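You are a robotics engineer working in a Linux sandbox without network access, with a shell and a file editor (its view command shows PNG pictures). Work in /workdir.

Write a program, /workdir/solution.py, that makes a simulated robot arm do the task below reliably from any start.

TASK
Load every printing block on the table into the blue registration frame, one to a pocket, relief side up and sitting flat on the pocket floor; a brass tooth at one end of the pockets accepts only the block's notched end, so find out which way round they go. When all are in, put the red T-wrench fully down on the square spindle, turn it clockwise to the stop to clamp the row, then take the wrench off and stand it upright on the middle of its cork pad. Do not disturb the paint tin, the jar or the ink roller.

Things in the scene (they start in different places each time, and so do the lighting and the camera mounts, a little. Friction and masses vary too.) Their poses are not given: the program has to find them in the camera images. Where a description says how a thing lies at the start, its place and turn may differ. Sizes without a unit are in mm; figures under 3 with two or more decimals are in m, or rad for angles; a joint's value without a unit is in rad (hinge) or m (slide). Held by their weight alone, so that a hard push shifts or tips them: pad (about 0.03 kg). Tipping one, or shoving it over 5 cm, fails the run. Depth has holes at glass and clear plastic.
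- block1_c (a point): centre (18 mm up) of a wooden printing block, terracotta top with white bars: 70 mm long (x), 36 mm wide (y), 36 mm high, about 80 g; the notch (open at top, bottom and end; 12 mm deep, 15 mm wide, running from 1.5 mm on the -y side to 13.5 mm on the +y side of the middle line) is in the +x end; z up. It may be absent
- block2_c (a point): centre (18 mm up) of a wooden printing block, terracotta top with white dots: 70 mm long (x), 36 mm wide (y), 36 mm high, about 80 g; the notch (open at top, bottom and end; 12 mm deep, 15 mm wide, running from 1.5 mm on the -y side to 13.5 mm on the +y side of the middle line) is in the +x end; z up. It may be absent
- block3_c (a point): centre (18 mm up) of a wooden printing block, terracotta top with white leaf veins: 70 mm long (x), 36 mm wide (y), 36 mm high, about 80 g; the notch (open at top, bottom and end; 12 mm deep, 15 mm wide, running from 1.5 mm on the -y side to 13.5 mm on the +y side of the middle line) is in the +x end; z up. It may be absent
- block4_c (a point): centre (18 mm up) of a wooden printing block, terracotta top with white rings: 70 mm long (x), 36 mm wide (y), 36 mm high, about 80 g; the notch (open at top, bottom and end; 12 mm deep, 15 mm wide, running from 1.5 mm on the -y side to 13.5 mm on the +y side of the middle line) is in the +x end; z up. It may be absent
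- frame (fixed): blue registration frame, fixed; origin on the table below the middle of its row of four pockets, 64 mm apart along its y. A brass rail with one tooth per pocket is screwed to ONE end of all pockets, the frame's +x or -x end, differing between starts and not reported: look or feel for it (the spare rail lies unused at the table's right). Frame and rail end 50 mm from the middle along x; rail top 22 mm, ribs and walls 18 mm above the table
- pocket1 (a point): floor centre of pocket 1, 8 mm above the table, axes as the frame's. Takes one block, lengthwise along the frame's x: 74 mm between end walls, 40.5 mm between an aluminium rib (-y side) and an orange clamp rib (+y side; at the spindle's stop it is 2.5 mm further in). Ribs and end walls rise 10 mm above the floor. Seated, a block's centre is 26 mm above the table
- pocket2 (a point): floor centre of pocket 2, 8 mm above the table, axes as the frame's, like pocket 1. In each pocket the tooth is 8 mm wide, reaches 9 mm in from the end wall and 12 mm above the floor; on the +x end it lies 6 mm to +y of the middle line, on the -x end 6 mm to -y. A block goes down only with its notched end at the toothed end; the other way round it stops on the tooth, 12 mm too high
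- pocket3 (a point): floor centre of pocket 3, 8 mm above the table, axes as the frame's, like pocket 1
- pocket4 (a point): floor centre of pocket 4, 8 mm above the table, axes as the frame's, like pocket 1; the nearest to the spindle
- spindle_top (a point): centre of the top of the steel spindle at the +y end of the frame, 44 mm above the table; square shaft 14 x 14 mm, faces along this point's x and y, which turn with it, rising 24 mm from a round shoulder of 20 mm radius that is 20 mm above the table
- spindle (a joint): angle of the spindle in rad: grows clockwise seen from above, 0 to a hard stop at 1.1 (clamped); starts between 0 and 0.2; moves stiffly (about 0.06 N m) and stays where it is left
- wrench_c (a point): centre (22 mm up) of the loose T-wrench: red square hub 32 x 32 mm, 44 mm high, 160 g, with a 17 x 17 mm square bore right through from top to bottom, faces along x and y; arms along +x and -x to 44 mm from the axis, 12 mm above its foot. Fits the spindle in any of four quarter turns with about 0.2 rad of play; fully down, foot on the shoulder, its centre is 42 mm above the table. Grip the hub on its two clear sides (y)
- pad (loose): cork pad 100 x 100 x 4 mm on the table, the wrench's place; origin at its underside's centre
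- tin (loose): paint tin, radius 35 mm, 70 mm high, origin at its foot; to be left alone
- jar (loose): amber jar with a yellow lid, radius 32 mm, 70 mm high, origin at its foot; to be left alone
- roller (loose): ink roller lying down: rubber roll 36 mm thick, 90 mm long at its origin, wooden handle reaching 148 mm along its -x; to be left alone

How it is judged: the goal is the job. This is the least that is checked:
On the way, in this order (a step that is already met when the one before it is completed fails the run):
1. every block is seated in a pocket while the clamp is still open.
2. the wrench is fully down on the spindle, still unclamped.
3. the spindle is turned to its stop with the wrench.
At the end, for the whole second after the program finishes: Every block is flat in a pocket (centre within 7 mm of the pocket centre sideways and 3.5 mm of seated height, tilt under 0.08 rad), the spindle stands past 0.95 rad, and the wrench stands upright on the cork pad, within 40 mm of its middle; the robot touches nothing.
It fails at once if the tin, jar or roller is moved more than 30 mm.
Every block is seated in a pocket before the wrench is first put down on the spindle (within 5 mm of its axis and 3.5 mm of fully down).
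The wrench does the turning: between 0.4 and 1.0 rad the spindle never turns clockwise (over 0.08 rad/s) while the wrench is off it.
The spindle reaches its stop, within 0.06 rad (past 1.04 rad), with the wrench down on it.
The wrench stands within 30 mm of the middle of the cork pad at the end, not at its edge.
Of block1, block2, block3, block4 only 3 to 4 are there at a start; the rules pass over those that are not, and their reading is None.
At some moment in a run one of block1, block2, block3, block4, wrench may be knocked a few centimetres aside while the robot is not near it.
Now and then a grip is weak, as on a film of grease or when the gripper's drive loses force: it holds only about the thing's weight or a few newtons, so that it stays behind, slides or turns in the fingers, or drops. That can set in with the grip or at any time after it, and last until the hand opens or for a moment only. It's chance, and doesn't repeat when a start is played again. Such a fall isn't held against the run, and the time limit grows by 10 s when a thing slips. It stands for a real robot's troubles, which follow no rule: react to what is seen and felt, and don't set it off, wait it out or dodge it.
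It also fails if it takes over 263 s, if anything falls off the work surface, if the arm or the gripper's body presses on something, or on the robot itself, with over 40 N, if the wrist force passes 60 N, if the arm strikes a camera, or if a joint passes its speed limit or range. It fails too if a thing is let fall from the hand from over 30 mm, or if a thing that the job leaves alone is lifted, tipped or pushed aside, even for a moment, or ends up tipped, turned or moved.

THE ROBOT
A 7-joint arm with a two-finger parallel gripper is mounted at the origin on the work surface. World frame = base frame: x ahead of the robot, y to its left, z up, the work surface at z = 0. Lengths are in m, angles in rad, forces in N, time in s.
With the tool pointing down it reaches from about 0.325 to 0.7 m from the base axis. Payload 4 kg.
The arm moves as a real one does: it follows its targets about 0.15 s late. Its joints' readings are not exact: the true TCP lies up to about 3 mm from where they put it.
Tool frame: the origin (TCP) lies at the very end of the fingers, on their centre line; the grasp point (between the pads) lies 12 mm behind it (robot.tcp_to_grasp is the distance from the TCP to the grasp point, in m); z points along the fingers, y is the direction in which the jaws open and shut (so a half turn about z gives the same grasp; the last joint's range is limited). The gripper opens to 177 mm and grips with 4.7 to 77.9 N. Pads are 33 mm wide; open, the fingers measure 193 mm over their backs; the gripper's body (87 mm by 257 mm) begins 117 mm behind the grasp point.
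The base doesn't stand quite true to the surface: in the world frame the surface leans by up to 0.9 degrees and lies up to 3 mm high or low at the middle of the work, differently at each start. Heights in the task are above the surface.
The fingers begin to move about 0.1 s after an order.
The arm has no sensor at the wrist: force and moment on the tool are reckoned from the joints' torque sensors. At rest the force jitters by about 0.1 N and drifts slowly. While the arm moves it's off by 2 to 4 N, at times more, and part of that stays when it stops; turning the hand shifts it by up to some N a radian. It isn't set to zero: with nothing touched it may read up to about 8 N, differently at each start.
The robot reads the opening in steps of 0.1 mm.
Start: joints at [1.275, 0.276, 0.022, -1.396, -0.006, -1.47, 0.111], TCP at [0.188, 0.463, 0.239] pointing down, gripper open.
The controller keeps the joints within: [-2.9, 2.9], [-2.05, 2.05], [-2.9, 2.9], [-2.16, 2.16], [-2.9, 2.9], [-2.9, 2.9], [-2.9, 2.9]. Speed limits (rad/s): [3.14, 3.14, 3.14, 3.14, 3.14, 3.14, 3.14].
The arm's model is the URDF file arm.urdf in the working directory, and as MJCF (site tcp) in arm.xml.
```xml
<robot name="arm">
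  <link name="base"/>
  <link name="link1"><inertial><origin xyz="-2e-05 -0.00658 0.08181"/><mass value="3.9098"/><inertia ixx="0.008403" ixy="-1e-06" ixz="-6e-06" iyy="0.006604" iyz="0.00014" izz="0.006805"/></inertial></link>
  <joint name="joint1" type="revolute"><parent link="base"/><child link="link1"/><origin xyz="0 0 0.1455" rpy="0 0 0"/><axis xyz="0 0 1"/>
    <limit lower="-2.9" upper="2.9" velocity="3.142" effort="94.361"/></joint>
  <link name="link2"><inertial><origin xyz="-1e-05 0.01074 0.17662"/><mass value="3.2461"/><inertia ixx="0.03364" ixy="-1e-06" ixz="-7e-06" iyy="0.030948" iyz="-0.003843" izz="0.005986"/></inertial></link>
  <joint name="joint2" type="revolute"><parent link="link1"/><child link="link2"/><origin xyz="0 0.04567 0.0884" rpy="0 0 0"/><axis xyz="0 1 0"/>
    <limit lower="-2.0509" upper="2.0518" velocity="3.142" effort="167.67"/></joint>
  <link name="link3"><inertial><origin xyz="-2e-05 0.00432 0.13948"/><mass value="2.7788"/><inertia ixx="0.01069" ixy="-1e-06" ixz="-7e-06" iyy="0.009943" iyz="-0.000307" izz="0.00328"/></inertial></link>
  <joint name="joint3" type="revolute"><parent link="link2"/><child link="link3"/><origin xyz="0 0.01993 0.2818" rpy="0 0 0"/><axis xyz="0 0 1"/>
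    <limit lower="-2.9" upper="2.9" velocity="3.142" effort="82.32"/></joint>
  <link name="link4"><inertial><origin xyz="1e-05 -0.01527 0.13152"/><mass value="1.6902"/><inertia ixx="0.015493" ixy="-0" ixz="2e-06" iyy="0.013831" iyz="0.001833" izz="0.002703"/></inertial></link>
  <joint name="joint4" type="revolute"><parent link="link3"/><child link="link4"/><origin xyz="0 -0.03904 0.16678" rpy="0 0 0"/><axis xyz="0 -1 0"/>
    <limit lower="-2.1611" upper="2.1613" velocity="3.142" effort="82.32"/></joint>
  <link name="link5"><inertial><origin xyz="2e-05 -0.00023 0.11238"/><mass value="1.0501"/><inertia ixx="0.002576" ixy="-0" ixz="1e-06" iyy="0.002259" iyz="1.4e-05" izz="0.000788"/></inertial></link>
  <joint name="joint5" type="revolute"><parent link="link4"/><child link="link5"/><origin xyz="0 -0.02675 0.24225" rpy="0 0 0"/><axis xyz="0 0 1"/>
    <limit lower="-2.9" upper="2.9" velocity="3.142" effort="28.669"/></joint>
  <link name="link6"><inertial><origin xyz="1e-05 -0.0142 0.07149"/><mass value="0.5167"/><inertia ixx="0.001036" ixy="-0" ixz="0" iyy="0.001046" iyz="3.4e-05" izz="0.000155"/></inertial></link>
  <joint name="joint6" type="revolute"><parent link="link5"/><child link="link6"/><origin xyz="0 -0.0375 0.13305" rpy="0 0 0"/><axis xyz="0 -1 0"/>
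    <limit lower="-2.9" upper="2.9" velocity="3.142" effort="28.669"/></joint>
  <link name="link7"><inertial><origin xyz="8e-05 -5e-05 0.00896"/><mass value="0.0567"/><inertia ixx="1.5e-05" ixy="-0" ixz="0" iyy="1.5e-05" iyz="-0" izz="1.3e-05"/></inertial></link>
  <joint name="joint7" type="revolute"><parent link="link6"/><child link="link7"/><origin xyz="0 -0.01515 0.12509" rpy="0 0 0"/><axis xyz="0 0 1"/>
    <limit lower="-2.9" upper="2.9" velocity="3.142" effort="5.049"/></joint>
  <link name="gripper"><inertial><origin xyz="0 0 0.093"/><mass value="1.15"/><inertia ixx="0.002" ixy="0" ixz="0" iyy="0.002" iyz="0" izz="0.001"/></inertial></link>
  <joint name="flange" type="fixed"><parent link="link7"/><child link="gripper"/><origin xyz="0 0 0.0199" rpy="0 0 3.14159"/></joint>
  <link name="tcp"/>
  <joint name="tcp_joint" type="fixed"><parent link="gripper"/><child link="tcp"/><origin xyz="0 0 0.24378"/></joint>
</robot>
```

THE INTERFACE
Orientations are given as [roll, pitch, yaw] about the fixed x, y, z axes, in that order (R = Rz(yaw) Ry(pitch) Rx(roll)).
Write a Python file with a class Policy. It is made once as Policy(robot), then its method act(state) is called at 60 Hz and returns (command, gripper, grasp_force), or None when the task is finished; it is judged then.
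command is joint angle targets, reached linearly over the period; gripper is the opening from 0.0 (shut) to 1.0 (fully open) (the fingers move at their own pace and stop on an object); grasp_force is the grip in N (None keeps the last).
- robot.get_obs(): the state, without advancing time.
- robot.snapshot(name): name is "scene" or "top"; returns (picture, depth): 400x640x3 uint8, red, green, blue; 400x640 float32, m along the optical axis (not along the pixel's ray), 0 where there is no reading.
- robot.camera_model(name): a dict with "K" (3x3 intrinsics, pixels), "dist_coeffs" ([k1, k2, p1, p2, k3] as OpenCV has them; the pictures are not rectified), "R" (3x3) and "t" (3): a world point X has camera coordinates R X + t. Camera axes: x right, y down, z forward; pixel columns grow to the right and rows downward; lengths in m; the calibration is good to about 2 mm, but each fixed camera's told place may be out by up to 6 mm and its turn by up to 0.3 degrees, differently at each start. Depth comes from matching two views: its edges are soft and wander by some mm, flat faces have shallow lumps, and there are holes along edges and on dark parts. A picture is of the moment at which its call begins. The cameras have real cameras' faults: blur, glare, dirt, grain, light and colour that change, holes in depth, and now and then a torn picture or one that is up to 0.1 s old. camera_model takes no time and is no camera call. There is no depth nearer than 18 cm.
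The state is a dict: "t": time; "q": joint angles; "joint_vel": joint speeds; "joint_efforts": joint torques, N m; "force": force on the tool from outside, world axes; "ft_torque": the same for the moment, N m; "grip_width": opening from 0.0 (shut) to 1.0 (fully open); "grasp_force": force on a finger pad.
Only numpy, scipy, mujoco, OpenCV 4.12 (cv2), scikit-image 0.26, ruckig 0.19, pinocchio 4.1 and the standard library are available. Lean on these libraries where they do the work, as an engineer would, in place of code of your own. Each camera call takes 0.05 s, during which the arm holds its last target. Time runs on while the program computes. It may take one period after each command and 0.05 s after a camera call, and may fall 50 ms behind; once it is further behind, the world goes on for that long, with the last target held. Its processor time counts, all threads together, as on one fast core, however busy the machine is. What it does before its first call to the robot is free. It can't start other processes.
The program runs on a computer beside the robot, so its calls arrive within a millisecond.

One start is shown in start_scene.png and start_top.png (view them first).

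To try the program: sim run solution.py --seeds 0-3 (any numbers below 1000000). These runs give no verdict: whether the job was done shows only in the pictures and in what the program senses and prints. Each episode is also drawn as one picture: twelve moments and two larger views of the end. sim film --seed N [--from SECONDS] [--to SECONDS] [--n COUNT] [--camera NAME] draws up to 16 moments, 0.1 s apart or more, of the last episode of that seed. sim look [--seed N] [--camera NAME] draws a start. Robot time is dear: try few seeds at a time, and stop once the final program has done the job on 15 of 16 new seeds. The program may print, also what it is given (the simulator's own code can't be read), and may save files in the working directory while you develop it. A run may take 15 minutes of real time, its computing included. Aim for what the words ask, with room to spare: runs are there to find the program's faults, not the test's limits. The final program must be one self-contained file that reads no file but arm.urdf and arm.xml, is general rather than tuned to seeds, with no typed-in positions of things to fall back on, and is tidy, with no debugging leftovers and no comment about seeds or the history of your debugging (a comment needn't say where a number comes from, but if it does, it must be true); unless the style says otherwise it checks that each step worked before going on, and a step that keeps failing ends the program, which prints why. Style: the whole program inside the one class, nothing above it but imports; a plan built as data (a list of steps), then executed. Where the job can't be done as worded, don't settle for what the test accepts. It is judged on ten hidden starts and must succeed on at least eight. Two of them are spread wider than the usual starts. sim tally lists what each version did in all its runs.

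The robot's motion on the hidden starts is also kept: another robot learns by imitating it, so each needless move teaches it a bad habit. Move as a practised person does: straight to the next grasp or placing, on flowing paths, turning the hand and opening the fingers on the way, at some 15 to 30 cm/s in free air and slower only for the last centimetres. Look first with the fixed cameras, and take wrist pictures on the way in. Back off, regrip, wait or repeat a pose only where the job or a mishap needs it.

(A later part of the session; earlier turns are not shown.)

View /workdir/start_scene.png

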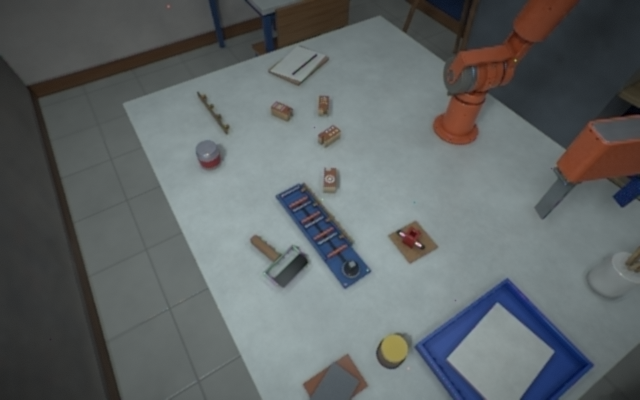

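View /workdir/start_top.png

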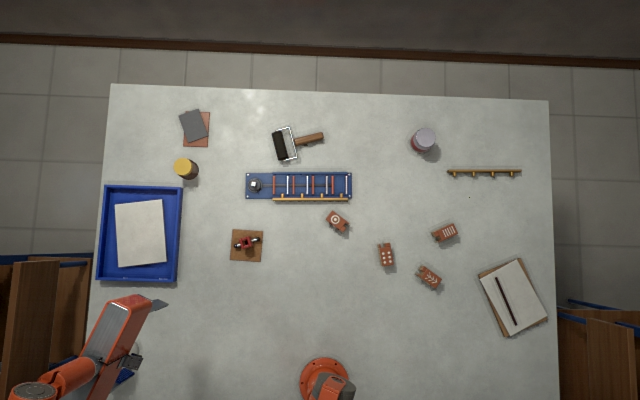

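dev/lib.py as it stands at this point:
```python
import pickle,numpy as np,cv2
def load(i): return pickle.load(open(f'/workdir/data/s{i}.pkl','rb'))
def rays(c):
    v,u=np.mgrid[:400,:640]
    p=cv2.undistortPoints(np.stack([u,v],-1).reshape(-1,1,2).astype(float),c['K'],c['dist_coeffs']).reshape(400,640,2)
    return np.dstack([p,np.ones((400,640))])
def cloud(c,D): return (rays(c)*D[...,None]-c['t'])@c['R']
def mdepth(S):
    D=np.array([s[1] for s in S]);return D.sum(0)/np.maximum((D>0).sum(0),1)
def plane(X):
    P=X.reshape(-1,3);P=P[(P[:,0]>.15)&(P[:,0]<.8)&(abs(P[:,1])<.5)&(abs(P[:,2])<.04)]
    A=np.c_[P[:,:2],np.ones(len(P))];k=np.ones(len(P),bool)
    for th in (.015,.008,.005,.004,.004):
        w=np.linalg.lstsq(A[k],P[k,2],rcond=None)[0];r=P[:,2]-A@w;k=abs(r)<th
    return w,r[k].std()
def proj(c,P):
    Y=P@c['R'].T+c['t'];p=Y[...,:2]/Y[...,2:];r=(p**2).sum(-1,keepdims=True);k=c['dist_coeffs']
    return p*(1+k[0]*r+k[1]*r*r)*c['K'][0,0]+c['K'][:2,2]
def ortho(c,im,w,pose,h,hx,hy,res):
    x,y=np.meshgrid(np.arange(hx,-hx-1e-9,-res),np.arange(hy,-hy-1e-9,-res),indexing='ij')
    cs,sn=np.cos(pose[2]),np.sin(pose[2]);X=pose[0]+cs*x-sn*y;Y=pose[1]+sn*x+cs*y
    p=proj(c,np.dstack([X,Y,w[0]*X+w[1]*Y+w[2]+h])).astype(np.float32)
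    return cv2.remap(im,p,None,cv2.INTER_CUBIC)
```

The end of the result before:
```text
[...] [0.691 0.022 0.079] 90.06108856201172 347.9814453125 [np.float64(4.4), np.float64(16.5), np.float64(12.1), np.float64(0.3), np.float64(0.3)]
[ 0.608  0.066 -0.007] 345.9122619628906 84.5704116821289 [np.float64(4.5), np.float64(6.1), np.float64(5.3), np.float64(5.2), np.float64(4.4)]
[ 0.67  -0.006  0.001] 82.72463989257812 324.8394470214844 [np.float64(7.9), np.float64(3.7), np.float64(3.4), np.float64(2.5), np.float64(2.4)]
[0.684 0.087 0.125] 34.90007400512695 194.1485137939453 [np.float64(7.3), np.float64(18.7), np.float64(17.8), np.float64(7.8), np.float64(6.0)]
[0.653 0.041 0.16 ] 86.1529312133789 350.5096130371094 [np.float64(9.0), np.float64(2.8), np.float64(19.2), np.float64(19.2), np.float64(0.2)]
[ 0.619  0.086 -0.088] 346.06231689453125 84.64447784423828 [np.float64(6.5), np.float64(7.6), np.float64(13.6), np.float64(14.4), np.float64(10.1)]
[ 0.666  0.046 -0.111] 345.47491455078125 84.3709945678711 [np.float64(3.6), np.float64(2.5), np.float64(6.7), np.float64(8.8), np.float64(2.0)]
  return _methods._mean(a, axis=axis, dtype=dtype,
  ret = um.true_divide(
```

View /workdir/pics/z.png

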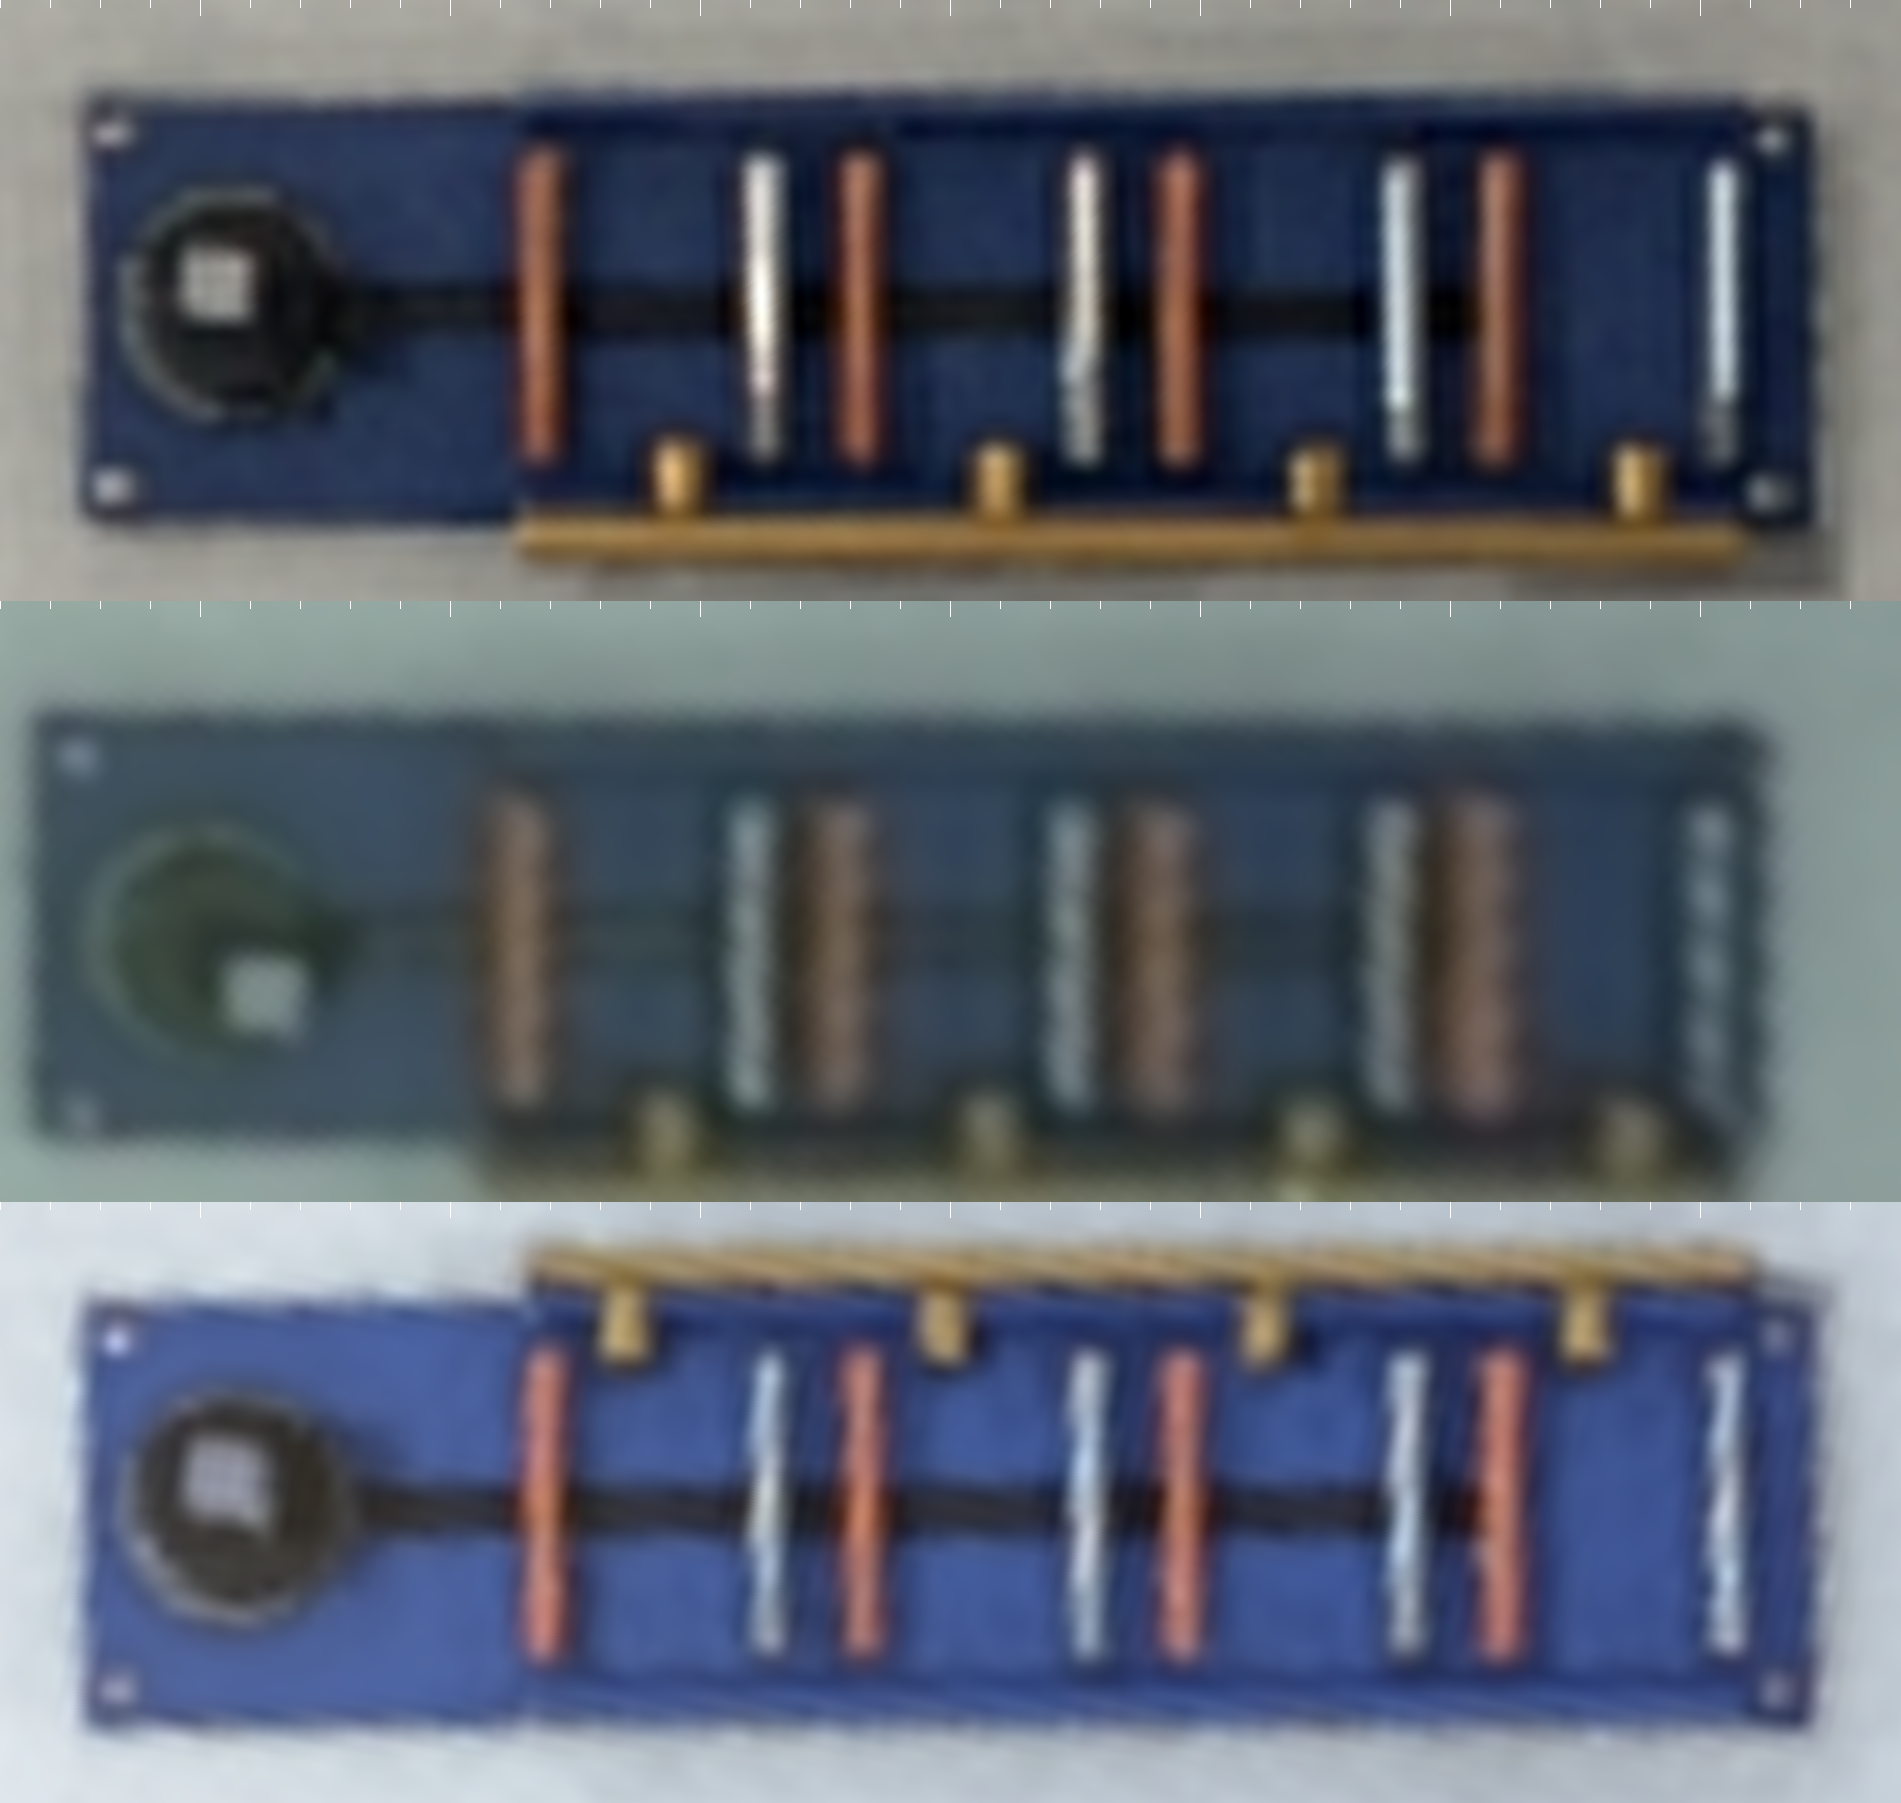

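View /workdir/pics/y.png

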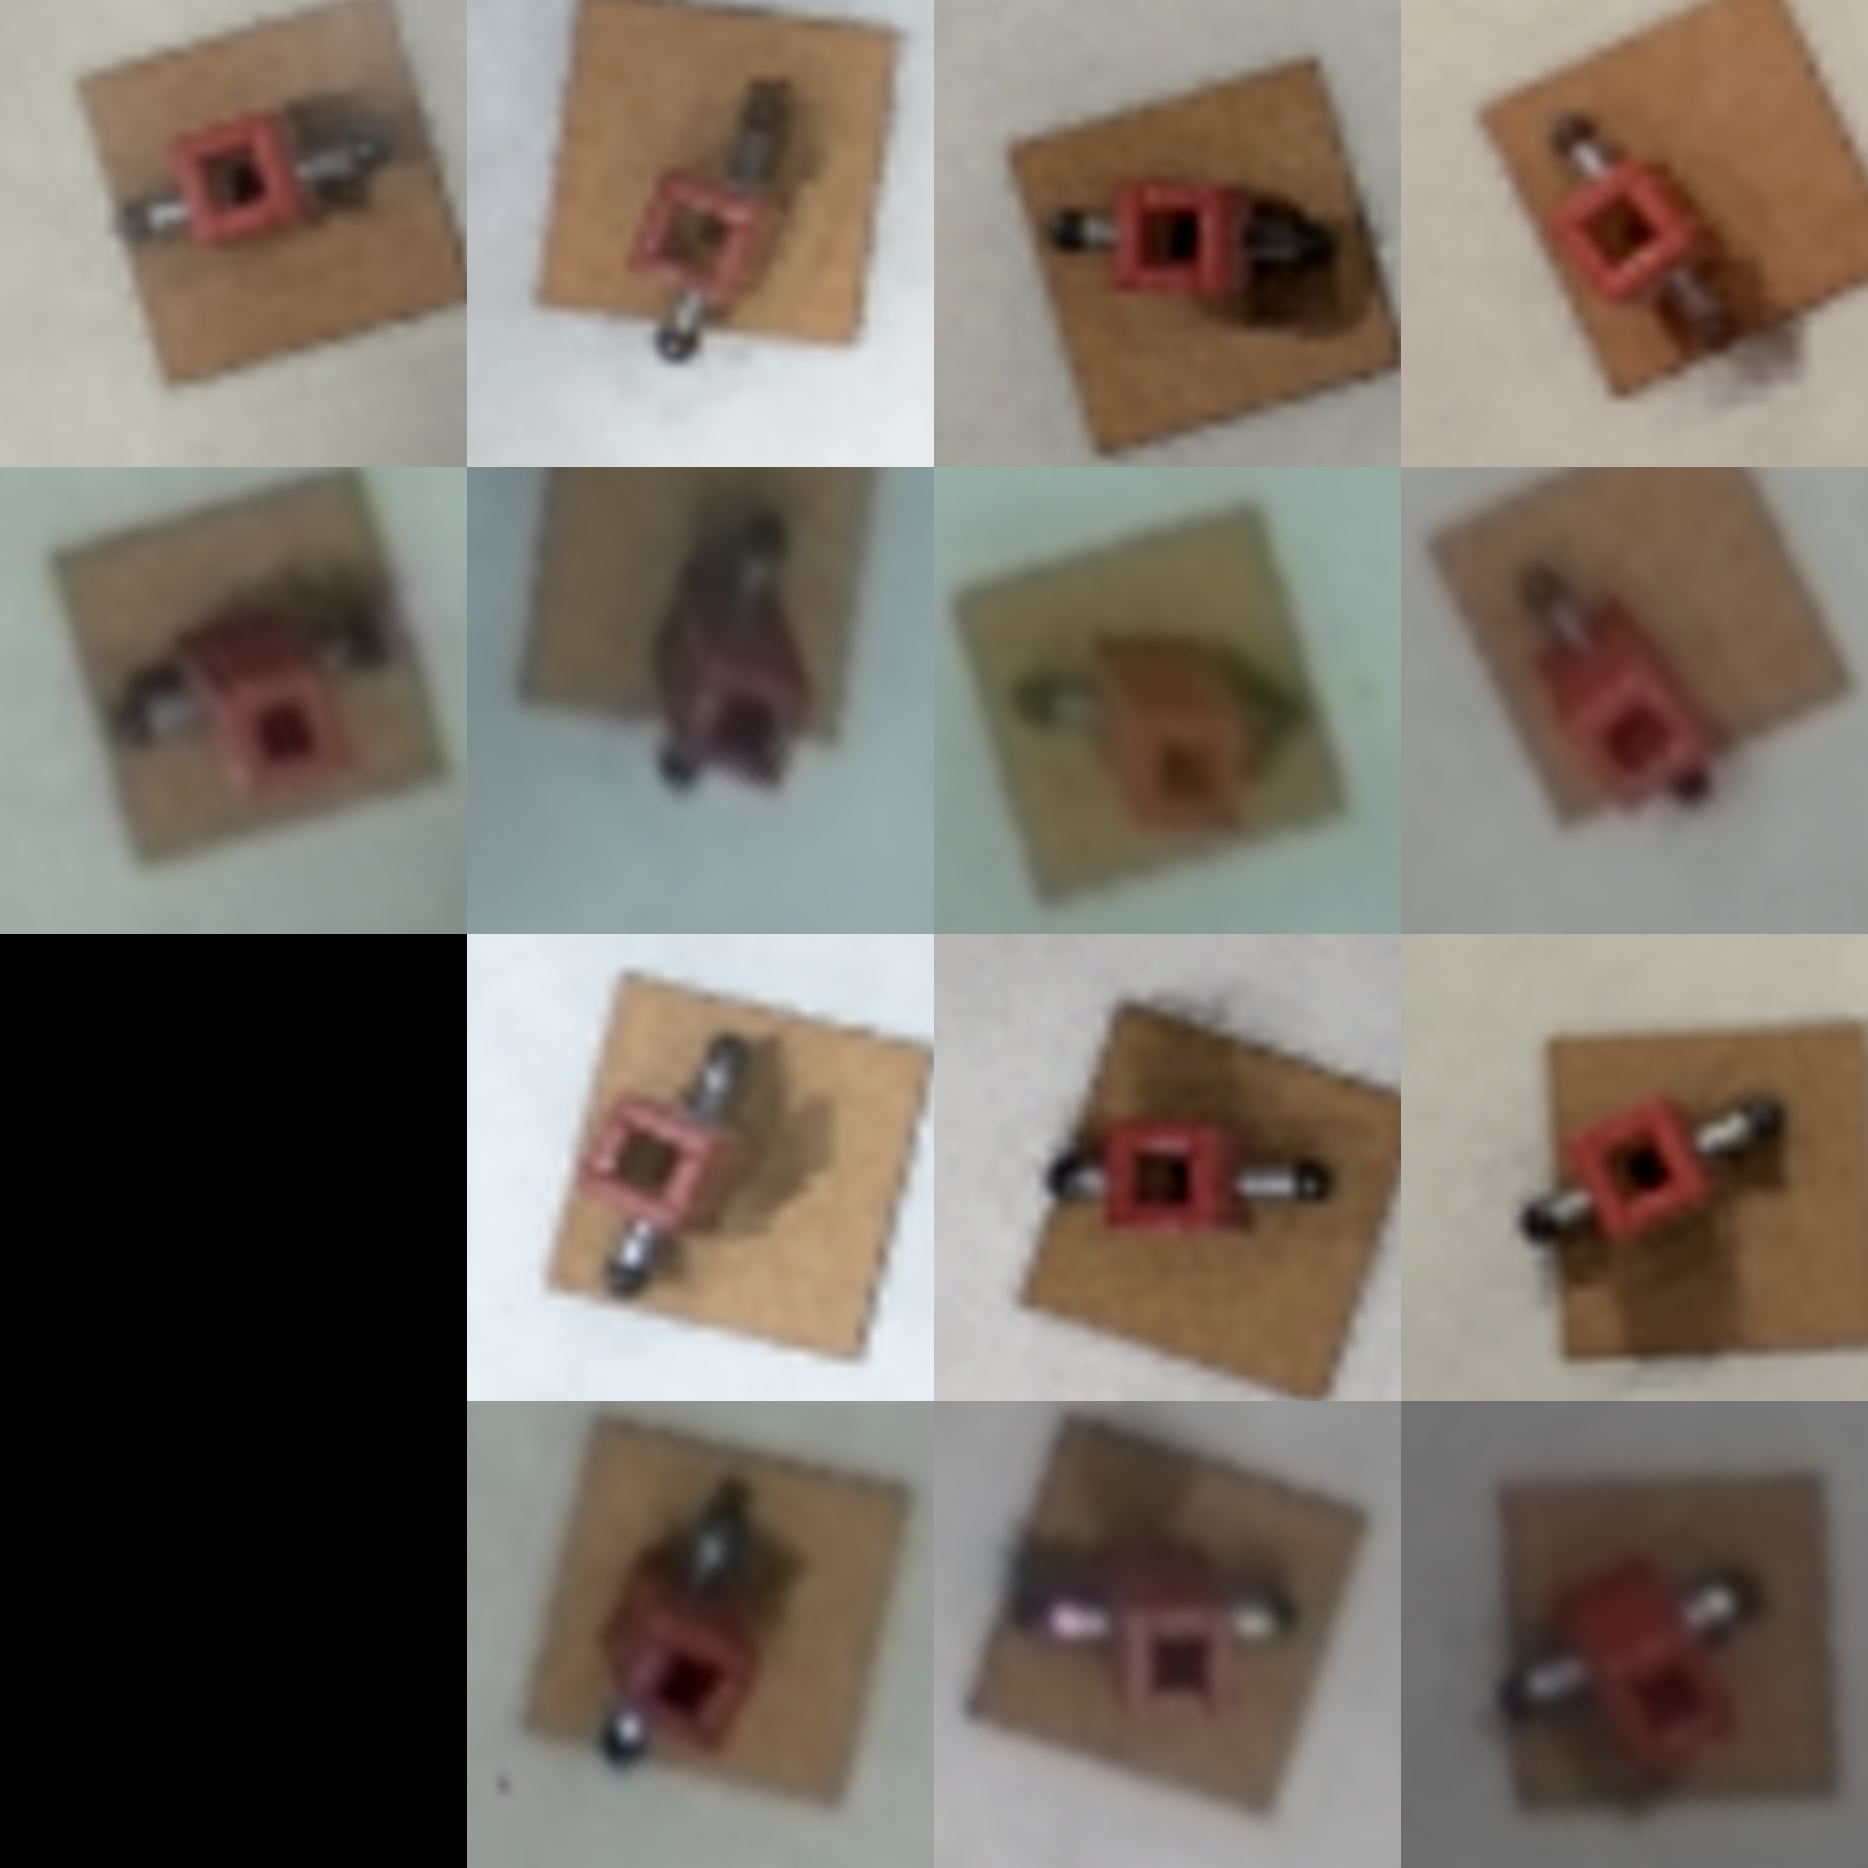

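```bash
cd /workdir; cat > dev/exp1.py <<'E'
import numpy as np, pickle, mujoco, ruckig
from scipy.spatial.transform import Rotation as Rot
class Policy:
    def __init__(s, robot):
        s.r=robot; s.m=mujoco.MjModel.from_xml_path('arm.xml'); s.d=mujoco.MjData(s.m); s.g=s.run(); s.log=[]; s.pics=[]; s.grip=1.; s.q=None
    def fk(s,q):
        s.d.qpos[:]=q; mujoco.mj_kinematics(s.m,s.d); mujoco.mj_comPos(s.m,s.d); J=np.zeros((6,7)); mujoco.mj_jacSite(s.m,s.d,J[:3],J[3:],0)
        return s.d.site_xpos[0].copy(), s.d.site_xmat[0].reshape(3,3).copy(), J
    def ik(s,p):
        Rd=Rot.from_euler('xyz',[np.pi,0,p[3]]).as_matrix()
        for _ in range(3):
            x,R,J=s.fk(s.q); e=np.r_[p[:3]-x,Rot.from_matrix(Rd@R.T).as_rotvec(),0]
            s.q=s.q+np.linalg.solve(np.vstack([J,np.eye(7)[2]]),e)
    def go(s,p,v=.28,w=.5):
        p=np.array(p,float);a=s.p.copy();T=max(np.linalg.norm(p[:3]-a[:3])/v*1.6,abs(p[3]-a[3])/1.0,.4);n=int(T*60)
        for i in range(1,n+1):
            u=i/n;s.p=a+(p-a)*(10*u**3-15*u**4+6*u**5);s.ik(s.p);yield
        for i in range(int(w*60)): yield
    def shot(s,tag):
        s.pics.append(dict(tag=tag,st=s.st,p=s.p.copy(),top=s.r.snapshot('top'),scene=s.r.snapshot('scene')))
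    def press(s,zmin):
        f0=s.st['force'][2]
        while s.p[2]>zmin and s.st['force'][2]-f0<12:
            s.p[2]-=.015/60;s.ik(s.p);yield
        print('contact',s.st['t'],s.p,s.fk(s.st['q'])[0])
        for i in range(30): yield
    def run(s):
        s.q=s.st['q'].copy();x,R,_=s.fk(s.q);y0=np.arctan2(R[1,0],R[0,0]);s.p=np.r_[x,y0];print(s.p,R)
        Y=0 if abs(y0-1.2)<1 else -np.pi
        s.grip=.4
        yield from s.go([WX,WY,.12,Y+np.pi/2]);s.shot('overw')
        yield from s.go([WX,WY,.026,Y+np.pi/2],.15);s.shot('atw')
        s.grip=0
        for i in range(60): yield
        s.shot('gw')
        yield from s.go([WX,WY,.12,Y+np.pi/2])
        yield from s.go([.609,.209,.08,Y+np.pi/2]);s.shot('s90')
        yield from s.go([.609,.209,.08,Y]);s.shot('s0')
        yield from s.go([.613,.209,.08,Y])
        yield from s.go([.613,.213,.08,Y])
        yield from s.go([.613,.211,.08,Y])
        yield from s.press(.03);s.shot('press')
        z=s.p[2]
        yield from s.go([.605,.211,z,Y],.008)
        yield from s.go([.605,.205,z,Y],.008)
        yield from s.go([.605,.205,.1,Y])
        yield from s.go([.608,.0,.06,Y]);s.shot('p0')
        yield from s.go([.608,.0,.06,Y-np.pi/2]);s.shot('p-90')
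        pickle.dump(dict(log=s.log,pics=s.pics,cams={n:s.r.camera_model(n) for n in('top','scene')}),open('/workdir/data/e1.pkl','wb'))
    def act(s,st):
        s.st=st
        try: next(s.g)
        except StopIteration: return None
        s.log.append((st,s.q.copy(),s.p.copy(),s.grip))
        return s.q,s.grip,40
E
cd dev; python3 - <<'E'
from lib import *
d=load(2);c=d['top']['cam'];S=d['top']['shots'];X=cloud(c,mdepth(S));w,s=plane(X);H=X[...,2]-X[...,:2]@w[:2]-w[2]
m=(H>.035)&(H<.055)&(X[...,1]>.1)&(X[...,1]<.38)&(X[...,0]<.5)&(X[...,0]>.25);p=X[m].mean(0);print(p)
open('exp1.py','a').write(f'WX,WY={p[0]},{p[1]}\n')
E
cd ..; sim run dev/exp1.py --seeds 2
cat > dev/v4.py <<'E'
from lib import *
d=pickle.load(open('/workdir/data/e1.pkl','rb'));T=[]
for p in d['pics']:
    t=[]
    for n in('scene','top'):
        u=proj(d['cams'][n],p['p'][:3]+[0,0,.05]);t.append(cv2.resize(cv2.getRectSubPix(p[n][0],(118,118),(int(u[0])+.5,int(u[1])+.5)),None,fx=4,fy=4,interpolation=cv2.INTER_CUBIC))
    T.append(np.vstack(t))
cv2.imwrite('/workdir/pics/z.png',np.vstack([np.hstack(T[:4]),np.hstack(T[4:8])])[...,::-1])
E
python3 dev/v4.py; python3 -c "import matplotlib"
```

View /workdir/pics/z.png

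```text
[0.39378488 0.27847573 0.04251996]
seed 2: ran (24.67 s, 0.07 s of it while the program computed)
  peaks (forces smoothed over 0.04 s; joint_speed as a share of its limit): {'wrist_N': 26.58, 'joint_speed': 0.59}
  printed:
    [0.18616179 0.46508602 0.23627179 1.18918234] [[ 3.72417811e-01  9.28063711e-01 -1.65017773e-03]
     [ 9.28062209e-01 -3.72420528e-01 -1.86732320e-03]
     [-2.34755496e-03 -8.36043169e-04 -9.99996895e-01]]
    contact 14.05 [0.613  0.211  0.0615 0.    ] [0.61307157 0.21108675 0.06607446]
seed 2 drawn, picture: /workdir/pics/film_9_2.png
1 run
Traceback (most recent call last):
  File "<string>", line 1, in <module>
    import matplotlib
ModuleNotFoundError: No module named 'matplotlib'
```

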